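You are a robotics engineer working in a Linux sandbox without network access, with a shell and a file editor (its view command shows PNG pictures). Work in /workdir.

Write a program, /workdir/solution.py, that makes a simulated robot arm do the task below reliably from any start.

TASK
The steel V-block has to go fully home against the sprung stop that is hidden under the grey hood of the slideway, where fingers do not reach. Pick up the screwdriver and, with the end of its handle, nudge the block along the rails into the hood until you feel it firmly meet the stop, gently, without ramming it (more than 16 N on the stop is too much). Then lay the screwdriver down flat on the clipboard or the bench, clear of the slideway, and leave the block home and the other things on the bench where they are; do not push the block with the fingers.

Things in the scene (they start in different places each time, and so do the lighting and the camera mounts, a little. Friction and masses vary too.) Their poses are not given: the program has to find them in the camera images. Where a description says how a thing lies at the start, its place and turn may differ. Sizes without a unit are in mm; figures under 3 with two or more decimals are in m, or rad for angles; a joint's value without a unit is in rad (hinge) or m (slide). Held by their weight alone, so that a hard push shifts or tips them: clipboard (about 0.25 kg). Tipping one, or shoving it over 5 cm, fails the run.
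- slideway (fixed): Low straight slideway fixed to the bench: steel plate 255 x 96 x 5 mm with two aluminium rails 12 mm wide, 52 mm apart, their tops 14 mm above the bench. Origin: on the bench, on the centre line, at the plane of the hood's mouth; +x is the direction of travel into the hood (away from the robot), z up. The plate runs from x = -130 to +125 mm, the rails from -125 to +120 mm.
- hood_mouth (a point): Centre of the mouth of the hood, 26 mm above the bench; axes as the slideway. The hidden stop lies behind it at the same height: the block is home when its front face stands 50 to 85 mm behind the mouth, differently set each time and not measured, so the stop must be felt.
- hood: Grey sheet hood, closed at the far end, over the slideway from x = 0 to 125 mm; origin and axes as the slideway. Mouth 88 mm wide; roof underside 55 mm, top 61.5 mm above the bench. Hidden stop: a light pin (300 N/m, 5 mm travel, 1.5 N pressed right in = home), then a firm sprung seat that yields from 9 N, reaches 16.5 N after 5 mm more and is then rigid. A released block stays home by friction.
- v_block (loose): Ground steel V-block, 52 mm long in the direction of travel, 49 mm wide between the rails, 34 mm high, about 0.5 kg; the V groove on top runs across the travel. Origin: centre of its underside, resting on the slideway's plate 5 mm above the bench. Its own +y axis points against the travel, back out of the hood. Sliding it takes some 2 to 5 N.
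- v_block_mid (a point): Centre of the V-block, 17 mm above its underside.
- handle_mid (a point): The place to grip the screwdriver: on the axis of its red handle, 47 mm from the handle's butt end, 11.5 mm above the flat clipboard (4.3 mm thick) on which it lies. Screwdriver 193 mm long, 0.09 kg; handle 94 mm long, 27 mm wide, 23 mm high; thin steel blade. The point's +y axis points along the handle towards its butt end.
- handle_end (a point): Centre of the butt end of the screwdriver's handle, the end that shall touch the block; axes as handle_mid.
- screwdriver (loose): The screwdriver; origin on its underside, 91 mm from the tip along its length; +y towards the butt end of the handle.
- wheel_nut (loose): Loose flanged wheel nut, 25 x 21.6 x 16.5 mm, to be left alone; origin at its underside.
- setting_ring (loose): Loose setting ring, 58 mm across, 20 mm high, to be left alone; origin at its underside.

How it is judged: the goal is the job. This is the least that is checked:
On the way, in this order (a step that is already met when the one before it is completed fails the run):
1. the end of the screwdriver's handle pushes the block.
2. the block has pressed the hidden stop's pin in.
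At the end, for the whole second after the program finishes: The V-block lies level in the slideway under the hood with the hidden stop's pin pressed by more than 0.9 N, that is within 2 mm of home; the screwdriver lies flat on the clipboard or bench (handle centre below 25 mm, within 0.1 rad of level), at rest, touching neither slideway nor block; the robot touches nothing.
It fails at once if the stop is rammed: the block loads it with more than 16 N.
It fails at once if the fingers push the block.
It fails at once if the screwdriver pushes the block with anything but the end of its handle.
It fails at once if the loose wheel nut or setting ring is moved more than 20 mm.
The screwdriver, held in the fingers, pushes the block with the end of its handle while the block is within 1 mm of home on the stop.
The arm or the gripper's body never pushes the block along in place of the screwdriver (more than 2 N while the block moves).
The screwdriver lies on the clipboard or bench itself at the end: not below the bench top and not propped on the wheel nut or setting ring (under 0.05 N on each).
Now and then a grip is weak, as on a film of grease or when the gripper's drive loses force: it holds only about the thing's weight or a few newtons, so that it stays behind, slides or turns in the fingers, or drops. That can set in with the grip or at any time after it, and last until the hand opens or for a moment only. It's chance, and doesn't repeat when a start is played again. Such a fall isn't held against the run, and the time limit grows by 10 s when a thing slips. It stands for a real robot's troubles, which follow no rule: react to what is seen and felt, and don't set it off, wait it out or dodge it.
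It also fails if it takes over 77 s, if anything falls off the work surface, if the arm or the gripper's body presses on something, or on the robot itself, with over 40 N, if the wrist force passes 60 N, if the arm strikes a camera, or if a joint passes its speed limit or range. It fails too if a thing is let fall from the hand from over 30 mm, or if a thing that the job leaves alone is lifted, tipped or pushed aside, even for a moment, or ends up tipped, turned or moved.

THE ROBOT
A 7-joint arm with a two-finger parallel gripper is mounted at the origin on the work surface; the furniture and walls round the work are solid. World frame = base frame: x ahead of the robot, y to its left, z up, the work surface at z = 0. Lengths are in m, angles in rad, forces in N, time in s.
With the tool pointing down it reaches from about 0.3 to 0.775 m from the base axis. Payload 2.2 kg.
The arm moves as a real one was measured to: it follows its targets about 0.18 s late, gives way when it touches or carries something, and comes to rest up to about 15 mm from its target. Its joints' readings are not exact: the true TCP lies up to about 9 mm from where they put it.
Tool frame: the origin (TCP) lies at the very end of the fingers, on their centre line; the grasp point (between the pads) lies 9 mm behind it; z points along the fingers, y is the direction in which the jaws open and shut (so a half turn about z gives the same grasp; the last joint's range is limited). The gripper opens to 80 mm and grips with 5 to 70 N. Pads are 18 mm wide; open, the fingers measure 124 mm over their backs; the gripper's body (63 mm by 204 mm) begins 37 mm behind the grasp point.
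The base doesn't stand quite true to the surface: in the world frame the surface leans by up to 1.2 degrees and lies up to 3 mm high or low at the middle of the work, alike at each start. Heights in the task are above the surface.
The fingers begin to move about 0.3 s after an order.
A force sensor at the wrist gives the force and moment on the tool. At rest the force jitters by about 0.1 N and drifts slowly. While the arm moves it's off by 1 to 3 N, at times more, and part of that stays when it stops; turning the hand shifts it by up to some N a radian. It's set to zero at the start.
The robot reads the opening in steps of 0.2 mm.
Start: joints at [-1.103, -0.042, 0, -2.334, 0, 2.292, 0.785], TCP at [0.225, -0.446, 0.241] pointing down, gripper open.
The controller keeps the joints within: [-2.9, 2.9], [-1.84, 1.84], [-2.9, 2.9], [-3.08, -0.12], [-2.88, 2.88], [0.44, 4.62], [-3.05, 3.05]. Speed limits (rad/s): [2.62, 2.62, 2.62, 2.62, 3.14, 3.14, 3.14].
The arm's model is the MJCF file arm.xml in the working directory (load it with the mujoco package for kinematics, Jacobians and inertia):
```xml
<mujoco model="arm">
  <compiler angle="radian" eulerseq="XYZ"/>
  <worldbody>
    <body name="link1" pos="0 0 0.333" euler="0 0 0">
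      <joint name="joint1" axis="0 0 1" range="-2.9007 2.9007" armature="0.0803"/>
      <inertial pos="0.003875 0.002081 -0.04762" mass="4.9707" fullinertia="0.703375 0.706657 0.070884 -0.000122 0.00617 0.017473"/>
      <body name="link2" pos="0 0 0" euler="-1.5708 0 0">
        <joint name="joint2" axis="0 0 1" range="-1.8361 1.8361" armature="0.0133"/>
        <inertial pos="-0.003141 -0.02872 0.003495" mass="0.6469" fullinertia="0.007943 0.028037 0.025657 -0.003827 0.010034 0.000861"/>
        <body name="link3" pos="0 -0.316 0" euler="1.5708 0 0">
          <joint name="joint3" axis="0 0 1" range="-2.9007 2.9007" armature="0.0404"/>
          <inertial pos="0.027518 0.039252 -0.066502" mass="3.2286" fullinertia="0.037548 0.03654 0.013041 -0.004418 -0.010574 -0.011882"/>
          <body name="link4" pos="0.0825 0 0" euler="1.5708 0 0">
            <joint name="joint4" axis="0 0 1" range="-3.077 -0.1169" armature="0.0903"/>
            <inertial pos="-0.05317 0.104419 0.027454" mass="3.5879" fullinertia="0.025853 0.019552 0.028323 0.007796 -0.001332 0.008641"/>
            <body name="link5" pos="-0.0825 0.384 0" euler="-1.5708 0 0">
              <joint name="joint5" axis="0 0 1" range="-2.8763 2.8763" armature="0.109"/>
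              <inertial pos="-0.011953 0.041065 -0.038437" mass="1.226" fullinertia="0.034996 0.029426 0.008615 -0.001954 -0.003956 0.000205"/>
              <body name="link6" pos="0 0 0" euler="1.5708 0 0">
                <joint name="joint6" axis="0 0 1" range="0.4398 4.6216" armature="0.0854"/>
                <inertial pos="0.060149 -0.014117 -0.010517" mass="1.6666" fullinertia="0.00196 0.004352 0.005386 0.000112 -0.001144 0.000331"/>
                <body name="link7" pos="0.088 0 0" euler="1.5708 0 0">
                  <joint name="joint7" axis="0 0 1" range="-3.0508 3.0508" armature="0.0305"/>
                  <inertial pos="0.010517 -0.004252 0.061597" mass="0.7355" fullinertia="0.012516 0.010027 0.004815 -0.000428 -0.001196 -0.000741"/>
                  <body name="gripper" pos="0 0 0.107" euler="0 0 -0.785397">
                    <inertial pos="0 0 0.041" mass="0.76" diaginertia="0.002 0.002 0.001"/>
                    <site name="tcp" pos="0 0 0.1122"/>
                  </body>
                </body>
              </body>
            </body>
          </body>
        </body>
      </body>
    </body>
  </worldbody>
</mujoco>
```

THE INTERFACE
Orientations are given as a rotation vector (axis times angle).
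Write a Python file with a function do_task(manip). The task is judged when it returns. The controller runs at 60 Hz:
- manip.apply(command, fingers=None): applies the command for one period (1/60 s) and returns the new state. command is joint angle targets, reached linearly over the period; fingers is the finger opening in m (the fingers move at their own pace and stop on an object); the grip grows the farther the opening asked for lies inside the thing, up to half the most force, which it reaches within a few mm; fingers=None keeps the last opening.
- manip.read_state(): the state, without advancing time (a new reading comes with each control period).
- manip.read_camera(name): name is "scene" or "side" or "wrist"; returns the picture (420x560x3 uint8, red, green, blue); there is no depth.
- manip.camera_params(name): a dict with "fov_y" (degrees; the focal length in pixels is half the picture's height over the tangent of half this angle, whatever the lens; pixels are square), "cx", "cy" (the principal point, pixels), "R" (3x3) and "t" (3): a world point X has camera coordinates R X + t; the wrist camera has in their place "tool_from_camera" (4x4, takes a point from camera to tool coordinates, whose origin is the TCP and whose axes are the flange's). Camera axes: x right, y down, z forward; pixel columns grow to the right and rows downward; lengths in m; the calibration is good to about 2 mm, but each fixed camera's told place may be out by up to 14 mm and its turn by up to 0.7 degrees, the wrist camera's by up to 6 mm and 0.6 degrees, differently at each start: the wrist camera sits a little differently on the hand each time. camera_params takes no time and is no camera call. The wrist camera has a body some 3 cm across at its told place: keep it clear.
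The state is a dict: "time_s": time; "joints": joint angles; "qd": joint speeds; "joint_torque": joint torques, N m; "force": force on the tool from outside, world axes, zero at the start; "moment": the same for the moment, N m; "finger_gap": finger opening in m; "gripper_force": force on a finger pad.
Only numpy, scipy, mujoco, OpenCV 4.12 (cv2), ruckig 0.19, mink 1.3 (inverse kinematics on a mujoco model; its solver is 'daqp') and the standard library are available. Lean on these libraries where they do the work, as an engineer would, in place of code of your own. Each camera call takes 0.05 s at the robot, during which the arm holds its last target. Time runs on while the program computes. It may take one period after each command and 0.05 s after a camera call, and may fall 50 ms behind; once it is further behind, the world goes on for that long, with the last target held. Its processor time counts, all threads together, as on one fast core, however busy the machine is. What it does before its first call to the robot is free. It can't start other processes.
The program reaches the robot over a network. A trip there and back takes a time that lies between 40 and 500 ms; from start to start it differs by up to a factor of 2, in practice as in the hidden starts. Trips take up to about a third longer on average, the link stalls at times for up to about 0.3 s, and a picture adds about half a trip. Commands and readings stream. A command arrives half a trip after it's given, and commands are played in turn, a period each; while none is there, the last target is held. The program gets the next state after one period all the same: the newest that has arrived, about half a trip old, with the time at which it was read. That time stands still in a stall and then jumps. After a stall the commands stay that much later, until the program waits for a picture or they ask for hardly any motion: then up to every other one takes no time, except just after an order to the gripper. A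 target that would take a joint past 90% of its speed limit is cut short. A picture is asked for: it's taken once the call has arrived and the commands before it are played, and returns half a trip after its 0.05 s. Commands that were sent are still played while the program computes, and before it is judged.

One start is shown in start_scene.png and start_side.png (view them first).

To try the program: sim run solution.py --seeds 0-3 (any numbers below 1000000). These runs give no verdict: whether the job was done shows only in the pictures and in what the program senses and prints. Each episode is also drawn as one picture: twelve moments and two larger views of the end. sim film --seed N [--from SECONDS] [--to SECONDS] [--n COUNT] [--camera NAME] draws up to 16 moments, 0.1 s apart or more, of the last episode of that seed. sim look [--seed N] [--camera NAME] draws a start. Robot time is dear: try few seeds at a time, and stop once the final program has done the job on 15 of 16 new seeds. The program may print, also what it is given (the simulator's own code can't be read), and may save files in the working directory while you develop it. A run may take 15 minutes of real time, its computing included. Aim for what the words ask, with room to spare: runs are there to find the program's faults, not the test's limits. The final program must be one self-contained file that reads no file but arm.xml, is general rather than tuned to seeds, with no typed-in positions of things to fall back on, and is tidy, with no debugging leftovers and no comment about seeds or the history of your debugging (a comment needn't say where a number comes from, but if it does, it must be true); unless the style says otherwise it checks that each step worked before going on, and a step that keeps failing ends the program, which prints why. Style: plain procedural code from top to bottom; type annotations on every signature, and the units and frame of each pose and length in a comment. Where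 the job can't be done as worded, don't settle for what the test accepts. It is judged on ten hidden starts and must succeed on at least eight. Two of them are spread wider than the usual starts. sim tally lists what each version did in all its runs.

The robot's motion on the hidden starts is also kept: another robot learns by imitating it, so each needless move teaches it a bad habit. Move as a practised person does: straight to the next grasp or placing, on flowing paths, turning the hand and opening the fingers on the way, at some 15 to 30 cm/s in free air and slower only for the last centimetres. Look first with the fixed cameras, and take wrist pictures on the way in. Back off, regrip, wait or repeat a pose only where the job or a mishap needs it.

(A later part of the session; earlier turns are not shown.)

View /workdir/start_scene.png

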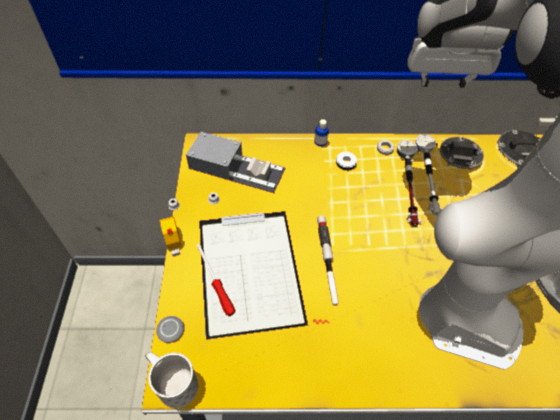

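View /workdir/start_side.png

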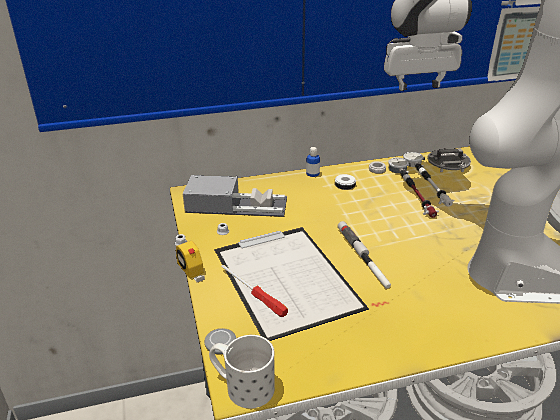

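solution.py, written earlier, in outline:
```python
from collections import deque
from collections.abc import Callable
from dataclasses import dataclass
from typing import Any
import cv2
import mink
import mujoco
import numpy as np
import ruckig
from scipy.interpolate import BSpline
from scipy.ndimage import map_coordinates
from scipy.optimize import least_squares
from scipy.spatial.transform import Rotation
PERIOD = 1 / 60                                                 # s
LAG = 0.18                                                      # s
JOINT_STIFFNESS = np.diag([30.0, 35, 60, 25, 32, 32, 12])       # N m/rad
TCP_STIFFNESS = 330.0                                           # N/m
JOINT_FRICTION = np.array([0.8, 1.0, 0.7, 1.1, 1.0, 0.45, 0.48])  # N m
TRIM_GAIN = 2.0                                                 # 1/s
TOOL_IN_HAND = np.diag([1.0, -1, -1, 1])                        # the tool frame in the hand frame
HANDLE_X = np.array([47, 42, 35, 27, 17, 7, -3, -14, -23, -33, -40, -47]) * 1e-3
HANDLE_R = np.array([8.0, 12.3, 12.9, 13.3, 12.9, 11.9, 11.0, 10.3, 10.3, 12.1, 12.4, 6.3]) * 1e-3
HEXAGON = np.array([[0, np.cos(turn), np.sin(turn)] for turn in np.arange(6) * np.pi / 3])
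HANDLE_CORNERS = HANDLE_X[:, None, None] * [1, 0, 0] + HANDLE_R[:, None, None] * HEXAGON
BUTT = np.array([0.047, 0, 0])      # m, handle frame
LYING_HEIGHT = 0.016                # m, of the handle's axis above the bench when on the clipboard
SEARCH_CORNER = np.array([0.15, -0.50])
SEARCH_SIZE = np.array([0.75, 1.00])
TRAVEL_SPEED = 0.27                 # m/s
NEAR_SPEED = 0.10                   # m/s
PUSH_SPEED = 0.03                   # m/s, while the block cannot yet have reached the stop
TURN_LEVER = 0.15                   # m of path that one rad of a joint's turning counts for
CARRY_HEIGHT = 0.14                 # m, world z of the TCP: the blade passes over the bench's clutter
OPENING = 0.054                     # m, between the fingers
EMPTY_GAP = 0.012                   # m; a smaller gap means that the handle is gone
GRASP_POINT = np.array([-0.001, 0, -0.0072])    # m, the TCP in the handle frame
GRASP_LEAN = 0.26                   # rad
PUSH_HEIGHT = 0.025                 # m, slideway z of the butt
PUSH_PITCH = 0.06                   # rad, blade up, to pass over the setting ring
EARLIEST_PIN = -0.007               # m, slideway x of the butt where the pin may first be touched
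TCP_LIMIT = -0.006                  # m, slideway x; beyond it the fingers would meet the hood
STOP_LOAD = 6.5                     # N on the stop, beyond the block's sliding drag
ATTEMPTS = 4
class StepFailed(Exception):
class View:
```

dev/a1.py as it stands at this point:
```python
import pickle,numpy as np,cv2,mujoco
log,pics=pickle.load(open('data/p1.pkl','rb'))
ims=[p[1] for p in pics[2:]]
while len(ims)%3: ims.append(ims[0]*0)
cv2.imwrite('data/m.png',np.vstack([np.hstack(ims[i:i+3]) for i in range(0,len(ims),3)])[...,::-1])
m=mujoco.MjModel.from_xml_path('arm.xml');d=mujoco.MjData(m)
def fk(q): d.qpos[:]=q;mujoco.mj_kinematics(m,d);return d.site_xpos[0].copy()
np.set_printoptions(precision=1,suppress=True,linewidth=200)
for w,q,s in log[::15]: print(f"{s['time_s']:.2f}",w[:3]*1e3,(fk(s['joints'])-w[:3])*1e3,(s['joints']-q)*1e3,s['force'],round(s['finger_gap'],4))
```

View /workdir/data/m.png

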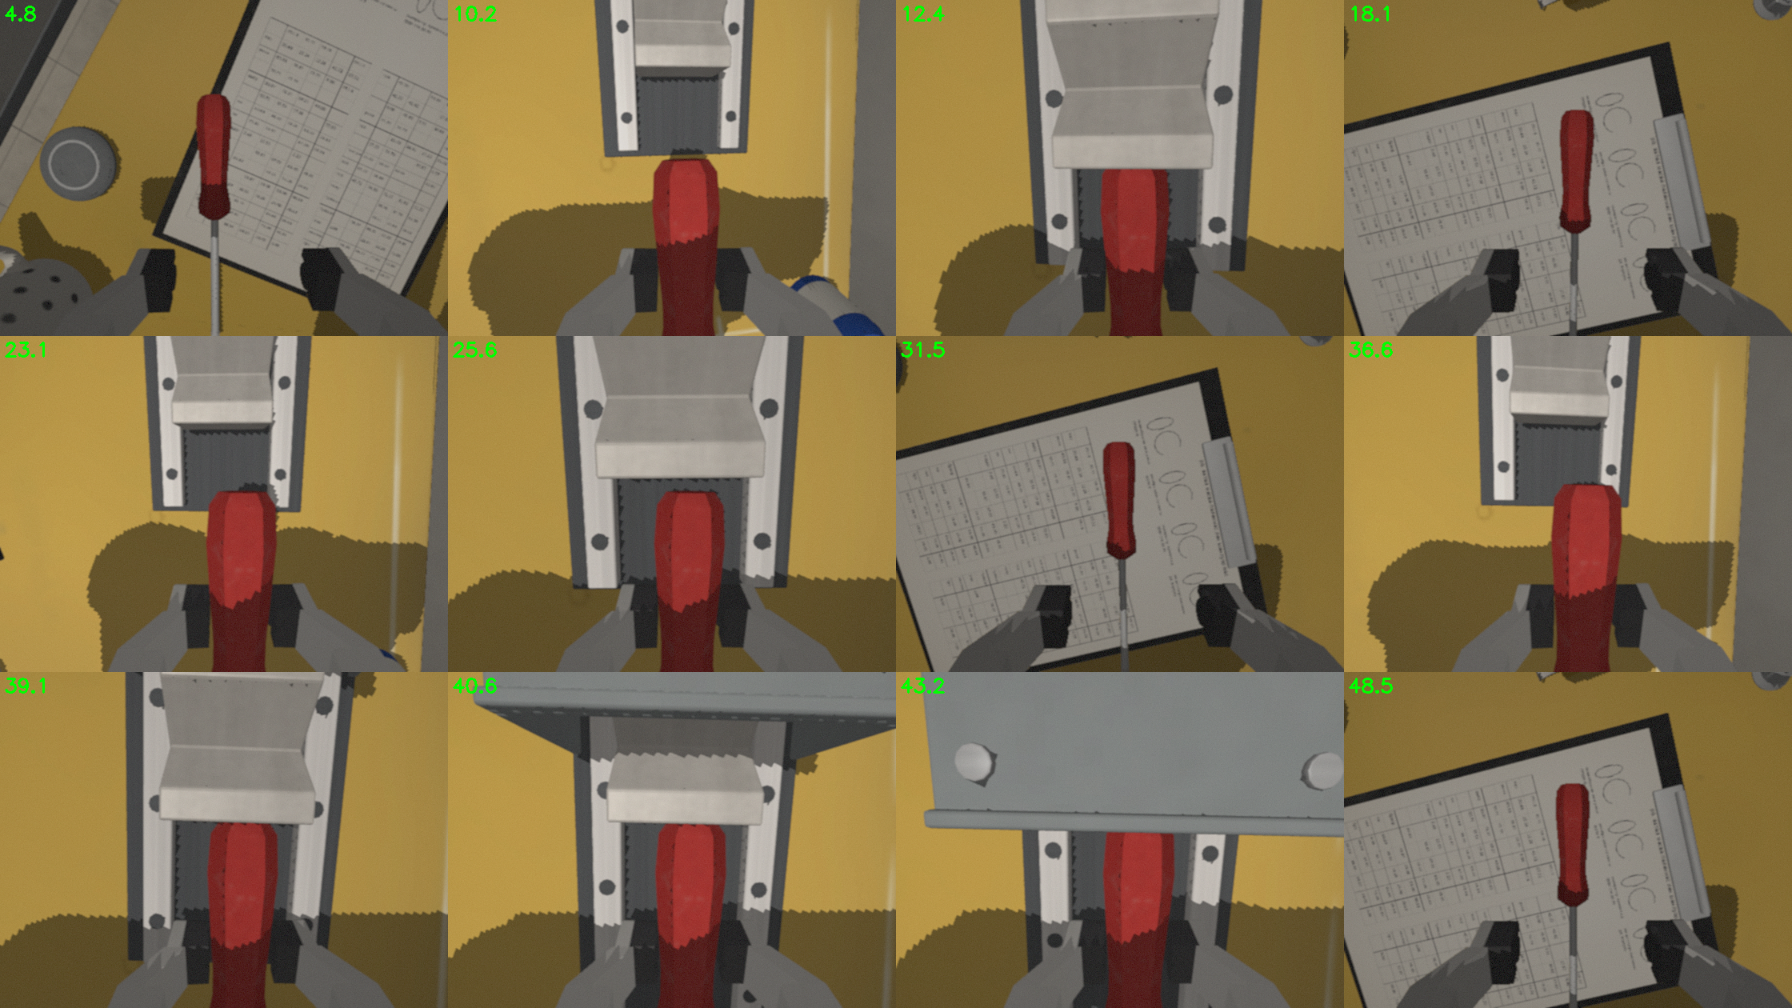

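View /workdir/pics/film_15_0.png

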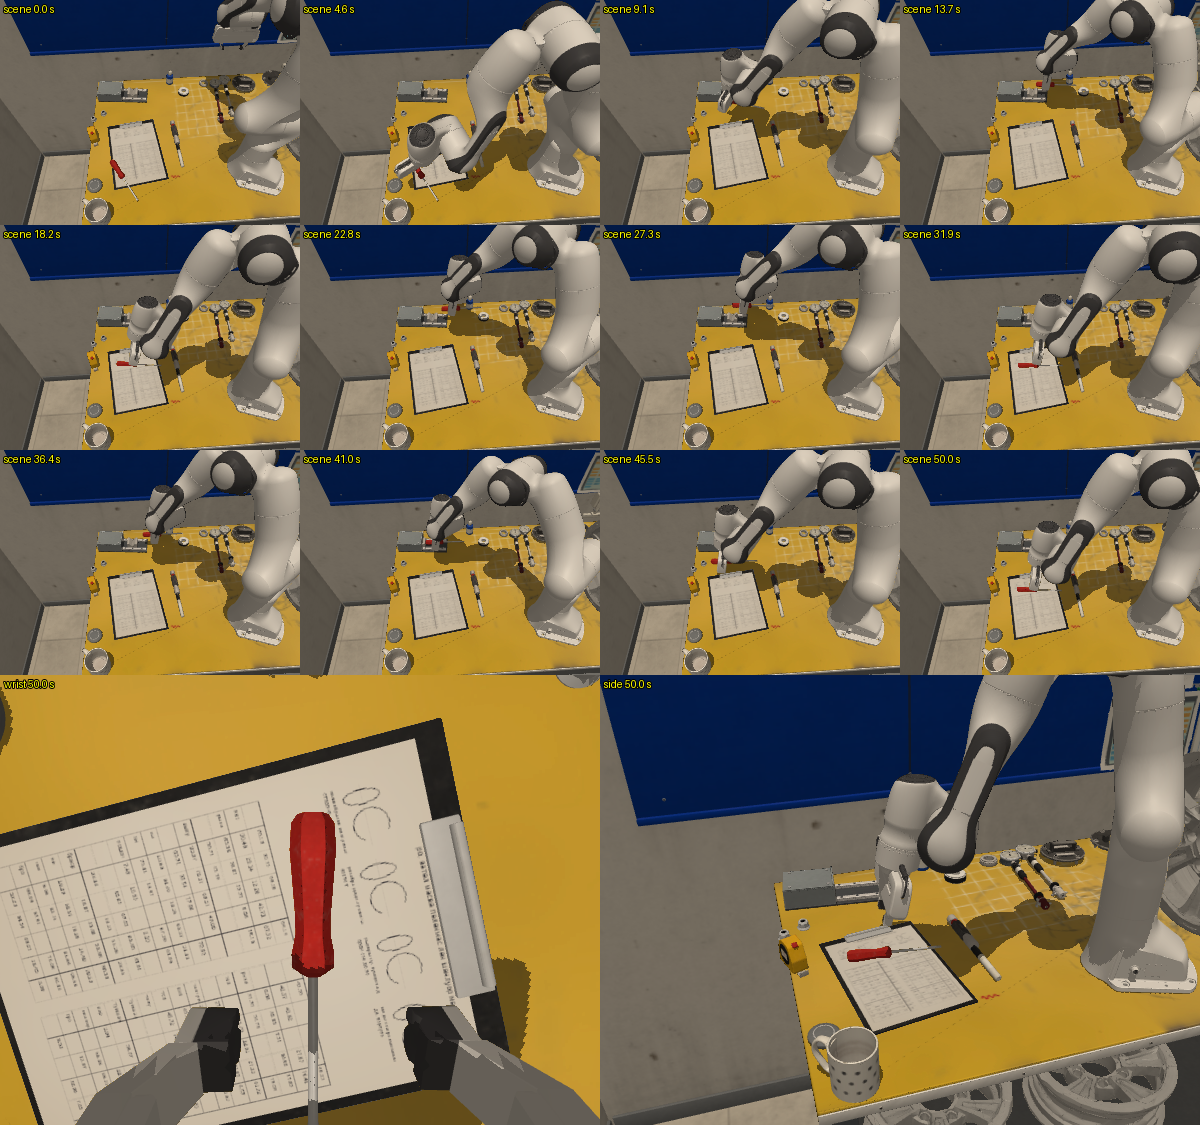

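```bash
cd /workdir; cat > dev/sw.py <<'E'
import sys,pickle,time;sys.path.insert(0,'.')
from solution import *
np.set_printoptions(precision=3,suppress=True,linewidth=220)
c=mink.Configuration(mujoco.MjModel.from_xml_path('arm.xml'));out=[]
for name in sys.argv[1:]:
  L=pickle.load(open(f'data/r_{name}.pkl','rb'))
  for e in L['ev']:
    if e[0]!='fit_slideway':continue
    p=[p for p in L['pics'] if abs(p[2]['time_s']-e[2])<1e-6][0];c.update(p[2]['joints'])
    v=above_palm(View(p[1].astype('f4'),lens_matrix(p[3],420),p[4]));v.pose=hand_pose(c)@v.pose;light=rail_light(v)
    for g in ([0,0,0,0],[.02,.015,.012,.05],[-.02,-.02,-.012,-.06]):
        G=frame([*e[3][0][:2,3],.004],angles(e[3][0])[0])@frame(g[:3],g[3]);t=time.time();S,q=fit_slideway(v,light,G)
        print(name,e[2],S[:3,3]*1e3,angles(S),'%.2f'%q,find_block(v,light,S),'%.3f'%(time.time()-t))
    im=cv2.resize(p[1][:280,130:450],None,fx=2,fy=2)
    for x in project(v,transform(S,slideway_edges()[:,:3])): cv2.circle(im,(int(x[0]*2-259),int(x[1]*2+1)),2,(255,0,255),-1)
    out.append(im)
while len(out)%3: out.append(out[0]*0)
cv2.imwrite('data/m.png',np.vstack([np.hstack(out[i:i+3]) for i in range(0,len(out),3)])[...,::-1])
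E
python dev/sw.py 873641
```

View /workdir/data/m.png

```text
873641 10.2083 [ 681.172 -139.312    7.557] [ 0.423 -0.001 -0.023] 0.79 -0.07999999999999996 0.062
873641 10.2083 [ 681.158 -139.294    7.574] [ 0.423 -0.001 -0.023] 0.82 -0.07999999999999996 0.056
873641 10.2083 [ 681.172 -139.346    7.421] [ 0.423  0.    -0.023] 0.82 -0.07999999999999996 0.059
873641 23.075 [ 679.759 -144.375    2.299] [ 0.419  0.001 -0.043] 0.74 -0.07799999999999996 0.059
873641 23.075 [ 679.762 -144.359    2.322] [ 0.419  0.001 -0.043] 0.77 -0.07799999999999996 0.058
873641 23.075 [ 679.751 -144.343    2.393] [ 0.419  0.    -0.044] 0.77 -0.07799999999999996 0.057
873641 36.6083 [ 680.386 -143.974    5.823] [ 0.416  0.002 -0.034] 0.68 -0.07799999999999996 0.056
873641 36.6083 [ 680.384 -143.942    5.774] [ 0.416  0.003 -0.035] 0.70 -0.07799999999999996 0.056
873641 36.6083 [ 680.392 -143.974    5.897] [ 0.416  0.002 -0.033] 0.70 -0.07799999999999996 0.060
```

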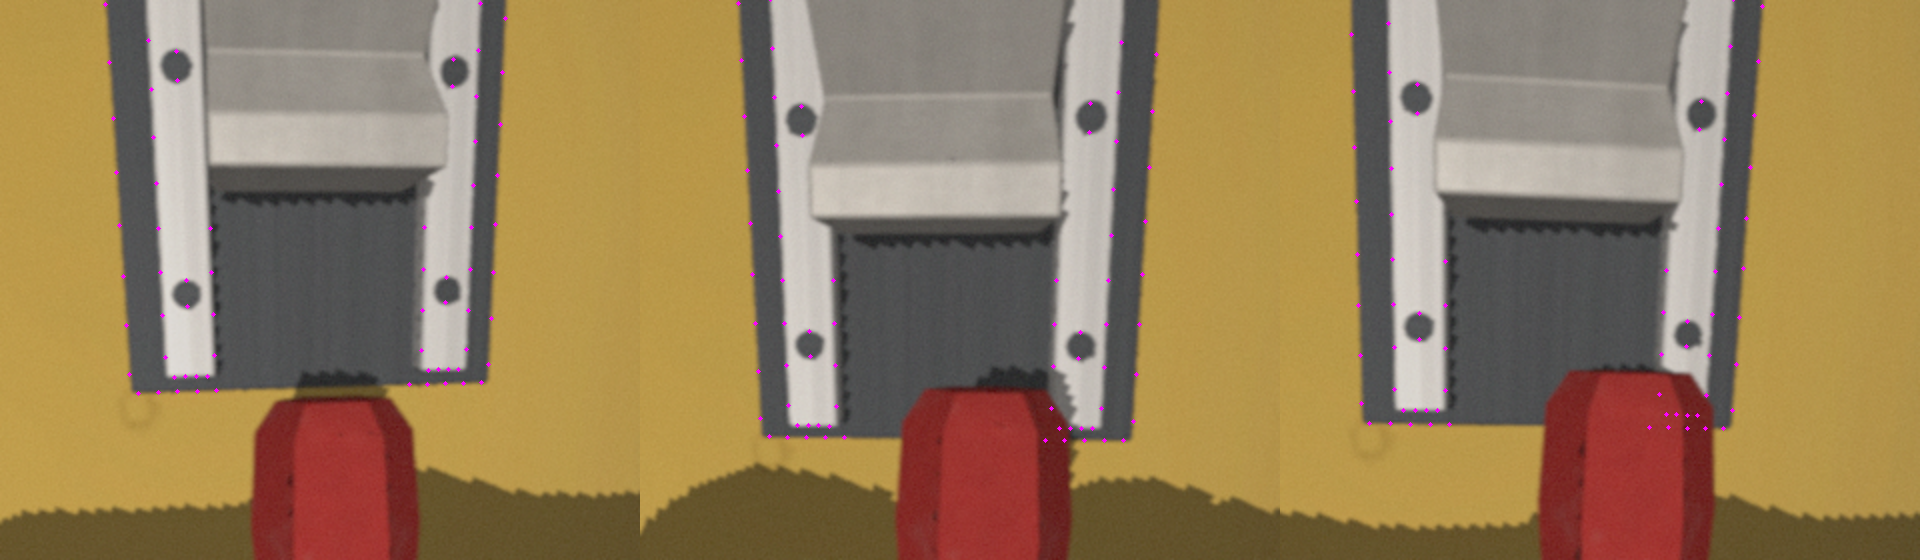

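```bash
cd /workdir; cat > dev/tm.py <<'E'
import sys,pickle,time;sys.path.insert(0,'.')
from solution import *
np.set_printoptions(precision=1,suppress=True,linewidth=220)
c=mink.Configuration(mujoco.MjModel.from_xml_path('arm.xml'))
L=pickle.load(open(f'data/r_{sys.argv[1]}.pkl','rb'))
for e in L['ev']:
    if e[0] not in('fit_slideway','fit_handle') or e[3][0][0,3]<.1:continue
    p=[p for p in L['pics'] if abs(p[2]['time_s']-e[2])<1e-6][0];a=L['steps'][e[4]-1][3];b=p[2]
    c.update(b['joints']);rel=np.linalg.inv(hand_pose(c))@e[3][0];T=b['time_s']-a['time_s']
    print(e[0],'%.2f T %.3f'%(e[2],T),a['qd']*100,b['qd']*100,b['joints'])
    for s in (0,.33,.67,1):
        q=(2*s**3-3*s*s+1)*a['joints']+(s**3-2*s*s+s)*T*a['qd']+(3*s*s-2*s**3)*b['joints']+(s**3-s*s)*T*b['qd']
        c.update(q);W=hand_pose(c)@rel;print('   ',s,W[:3,3]*1e3,angles(W)*1e3)
E
python dev/tm.py 873641
```

```text
fit_handle 4.77 T 0.208 [22.6  9.1 -9.2  5.7 -6.1  3.2 13.7] [-0.  -0.1 -5.9  1.  -0.8  0.9 -0. ] [ 0.8  0.3 -0.3 -2.4 -0.5  2.8  2.3]
    0 [479.5 247.1  15.3] [-500.2   -2.4   -0.2]
    0.33 [479.1 250.1  14.5] [-496.9   -5.3   -0. ]
    0.67 [479.8 250.8  14.3] [-496.3   -7.3    0.1]
    1 [481.2 249.7  14.6] [-498.3   -8.9    0.7]
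fit_slideway 10.21 T 0.283 [-13.1  16.7   6.    1.6   3.3  14.8 -24.3] [ 0.   0.6  4.3  1.6  0.3  0.6 -1.1] [-0.4  0.4  0.  -2.3  0.   2.9 -0. ]
    0 [ 677.4 -146.1   -3.1] [396.6  38.6  54.4]
    0.33 [ 676.4 -145.5   -8.2] [407.4  38.7  54.4]
    0.67 [ 677.1 -142.2  -10.7] [415.3  37.6  54.9]
    1 [ 678.6 -138.8  -11. ] [420.7  35.8  55.3]
fit_handle 18.14 T 0.258 [ -7.  -23.6   7.2 -23.2   3.3   4.   -4.1] [-0.  -0.7  0.4 -6.  -0.   3.  -0. ] [-0.   0.2  0.2 -2.6  0.2  3.   0.4]
    0 [525.8 101.7  14.4] [398.8  11.1   4. ]
    0.33 [521.6 100.4  16.4] [400.   10.    1.1]
    0.67 [518.1  99.8  16.3] [400.8  11.2  -0.1]
    1 [515.6  99.5  15.2] [401.2  13.3  -0.3]
fit_slideway 23.07 T 0.383 [-20.   24.7  -0.1  13.1   0.6   3.4 -24.5] [-0.1  9.5 -0.2  5.4  0.1  4.4 -3.6] [-0.5  0.5  0.1 -2.2  0.1  2.7 -0.2]
    0 [ 682.8 -128.5   32.4] [408.    1.2 -47. ]
    0.33 [ 680.1 -138.5   20.2] [411.7   4.3 -43.5]
    0.67 [ 679.2 -143.1    8.9] [415.7   5.1 -42.6]
    1 [ 679.8 -144.4    2. ] [419.1   4.6 -42.9]
fit_handle 31.51 T 0.433 [ -4.8 -24.5   6.1 -18.6  -0.1  -8.6  -0.2] [ -0.1 -12.9   1.  -12.7  -0.1   0.   -0.1] [-0.1  0.1  0.3 -2.6  0.1  3.   0.5]
    0 [528.8 110.3   4.7] [436.3  -0.8  21.4]
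    0.33 [520.3 107.8  10.4] [441.1   5.4  14.6]
    0.67 [512.3 105.   15.5] [445.5  10.7   7.1]
    1 [505.9 102.7  18.5] [448.4  14.    0.8]
fit_slideway 36.61 T 0.375 [-5.6 24.7 -3.   8.5 -0.6 15.  -9.3] [-0.   3.4  0.   2.8 -0.   2.  -0. ] [-0.5  0.4  0.1 -2.2  0.1  2.9 -0.1]
    0 [ 677.1 -138.4   21.1] [418.3   5.4 -36.1]
    0.33 [ 677.2 -142.6   12. ] [418.    6.5 -36.9]
    0.67 [ 678.7 -143.7    7.2] [417.2   5.6 -37.4]
    1 [ 680.4 -143.9    5.6] [416.6   4.  -38.2]
fit_handle 48.51 T 0.283 [ -6.5 -24.7   7.5 -21.6   2.   -3.4  -0. ] [-1.2 -5.1  1.4 -9.1 -0.   0.   0.1] [-0.1  0.2  0.3 -2.6  0.1  3.   0.4]
    0 [527.6 104.3  14.8] [418.1  17.8   2.5]
    0.33 [522. 103.  17.] [418.6  20.2   0.7]
    0.67 [517.  102.1  16.9] [419.4  24.1   0. ]
    1 [512.8 101.3  16. ] [420.1  28.3   0. ]
```

```bash
cd /workdir; cat > dev/idn.py <<'E'
import pickle,numpy as np,mujoco
from scipy.optimize import least_squares
np.set_printoptions(precision=3,suppress=True,linewidth=200)
m=mujoco.MjModel.from_xml_path('arm.xml');d=mujoco.MjData(m)
segs=[]
def add(steps):
    t=np.array([s[1]['time_s'] for s in steps]);k=np.arange(len(t))/60;off=t-k
    if np.ptp(np.percentile(off,[3,97]))>.06: print('stall',t[0]);return
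    tl=k+np.percentile(off,90);tu,iu=np.unique(t,return_index=True)
    T=np.arange(t[0],t[-1],1/120);I=lambda tt,x:np.stack([np.interp(T,tt,x[:,j]) for j in range(7)],1)
    Q=I(tu,np.array([s[1]['joints'] for s in steps])[iu]);V=I(tu,np.array([s[1]['qd'] for s in steps])[iu]);Ms=[];Js=[];Cs=[]
    for q,v in zip(Q,V):
        d.qpos[:]=q;d.qvel[:]=0;mujoco.mj_forward(m,d);g=d.qfrc_bias.copy();d.qvel[:]=v;mujoco.mj_forward(m,d);M=np.zeros((7,7));mujoco.mj_fullM(m,M,d.qM) if False else None
        for j in range(7): e=np.zeros(7);e[j]=1;mujoco.mj_mulM(m,d,M[j],e)
        J=np.zeros((6,7));mujoco.mj_jacBody(m,d,J[:3],J[3:],m.body('gripper').id);Ms.append(M);Js.append([J[:3].T@J[:3],J[3:].T@J[3:]]);Cs.append(d.qfrc_bias-g)
    segs.append((T,tl,np.array([s[0] for s in steps]),Q,V,np.array(Ms),np.array(Js),np.array(Cs)))
log,_=pickle.load(open('data/p1.pkl','rb'));b=[0]+list(np.cumsum([int(T*60)+48 for T in [3.2,1,.2,.6,1.2,1.6,1,.6,5]]))
for i in (0,1,3,4,5,6,7): add([(q,s) for _,q,s in log[b[i]:b[i+1]]])
add([(q,s) for _,q,s in log[b[8]:b[8]+190]])
L=pickle.load(open('data/r_873641.pkl','rb'))
for t0,t1 in ((.6,4.5),(4.78,6.6),(7.1,9.95),(10.3,11.35),(13.5,15.2),(18.2,19.9),(20.6,22.7),(26.8,28.2),(31.6,33.3),(34,36.2),(36.65,37.9),(44.2,45.6)):
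    add([(s[1],s[3]) for s in L['steps'] if t0<s[3]['time_s']<t1])
n=max(len(s[0]) for s in segs);pad=lambda x:np.concatenate([x,np.repeat(x[-1:],n-len(x),0)])
Q,V,M,J,C=[np.stack([pad(s[i]) for s in segs],1) for i in (3,4,5,6,7)];W=np.array([(np.arange(n)<len(s[0]))&(np.arange(n)>40) for s in segs]).T
def sim(x):
    Kq,Dq,F=x[:7],x[7:14],x[14:21];kx,kr,dx,dr,dl,ps=x[21:27];h=1/120
    U=np.stack([pad(np.stack([np.interp(s[0],s[1]+dl,s[2][:,j]) for j in range(7)],1)) for s in segs],1)
    K=np.diag(Kq)+kx*J[:,:,0]+kr*J[:,:,1];D=np.diag(Dq)+dx*J[:,:,0]+dr*J[:,:,1];A=np.linalg.inv(M+h*D+h*h*K)
    mv=lambda a,b:(a@b[...,None])[...,0]
    q=Q[0].copy();v=V[0].copy();z=np.clip(mv(K[0],U[0]-q)/F,-1,1);o=[]
    for i in range(n):
        o.append(q);v=mv(A[i],mv(M[i],v)+h*(mv(K[i],U[i]-q)-F*z-C[i]));dq=h*v;q=q+dq
        z=z+(np.sign(dq)-z)*(1-np.exp(-abs(dq)/ps))
    return ((np.array(o)-Q)*W[...,None]*[2,2,1,2,1,1,.5])[::4]*1e3
x0=np.r_[30,35,60,25,32,32,12,6,7,10,6,4,4,2,1,1.1,.9,1.2,1,.5,.5,330,1,30,.5,.15,.002]
r=least_squares(lambda x:np.r_[sim(x).ravel(),(x-x0)/(abs(x0)+[0]*21[0:0] if False else abs(x0))*3],x0,x_scale=abs(x0),loss='soft_l1',f_scale=2,max_nfev=25,bounds=(1e-5,np.inf))
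x=r.x;print(x[:7],x[7:14],x[14:21],x[21:],sep='\n');e=sim(x);print(np.sqrt((e**2).sum((0,1))/W[::4].sum()));np.save('data/dyn.npy',x)
E
sed -i 's/(abs(x0)+\[0\]\*21\[0:0\] if False else abs(x0))/abs(x0)/' dev/idn.py; time python dev/idn.py
```

```text
stall 20.6083
stall 26.8083
stall 31.6083
stall 34.0083
stall 44.2083
[36.341 26.425 83.329 23.316 54.248 34.733 11.695]
[6.717 6.501 9.521 6.792 5.263 4.048 1.827]
[0.889 0.934 1.083 1.203 1.738 0.506 0.469]
[433.668   5.939  34.696   0.922   0.17    0.   ]
[14.863 13.314  2.479  8.298  5.198  3.87   6.425]

real	0m8.704s
user	0m12.591s
sys	0m0.184s
```

```bash
cd /workdir; sed -i 's/np.interp(s\[0\],s\[1\]+dl,s\[2\]\[:,j\]) for j in range(7)\],1)) for s in segs/np.interp(s[0],s[1]+dl+x[27+k]-.1,s[2][:,j]) for j in range(7)],1)) for k,s in enumerate(segs)/; s/,.15,.002\]/,.15,.002,[.1]*len(segs)]/; s/max_nfev=25/max_nfev=60/' dev/idn.py; echo "print(np.sqrt((e**2).sum((0,2))/W[::4].sum(0)/7))" >> dev/idn.py; time python dev/idn.py
```

```text
stall 20.6083
stall 26.8083
stall 31.6083
stall 34.0083
stall 44.2083
[30.385 25.205 55.807 11.6   46.608 35.842  8.244]
[5.585 5.227 7.856 4.391 5.31  4.398 1.227]
[0.682 0.921 0.719 0.956 1.462 0.508 0.314]
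[411.453   1.84   41.16    0.562   0.16    0.      0.117   0.087   0.094   0.098   0.094   0.1     0.11    0.081   0.097   0.09    0.125   0.08    0.097   0.173   0.098]
[8.569 6.921 1.39  4.704 4.318 3.222 5.434]
[ 3.445  1.9    1.634  6.968  5.149  2.967  2.558  2.66   2.796  2.232 11.659  3.216  6.343  8.95   3.123]

real	0m30.302s
user	0m44.072s
sys	0m0.148s
```

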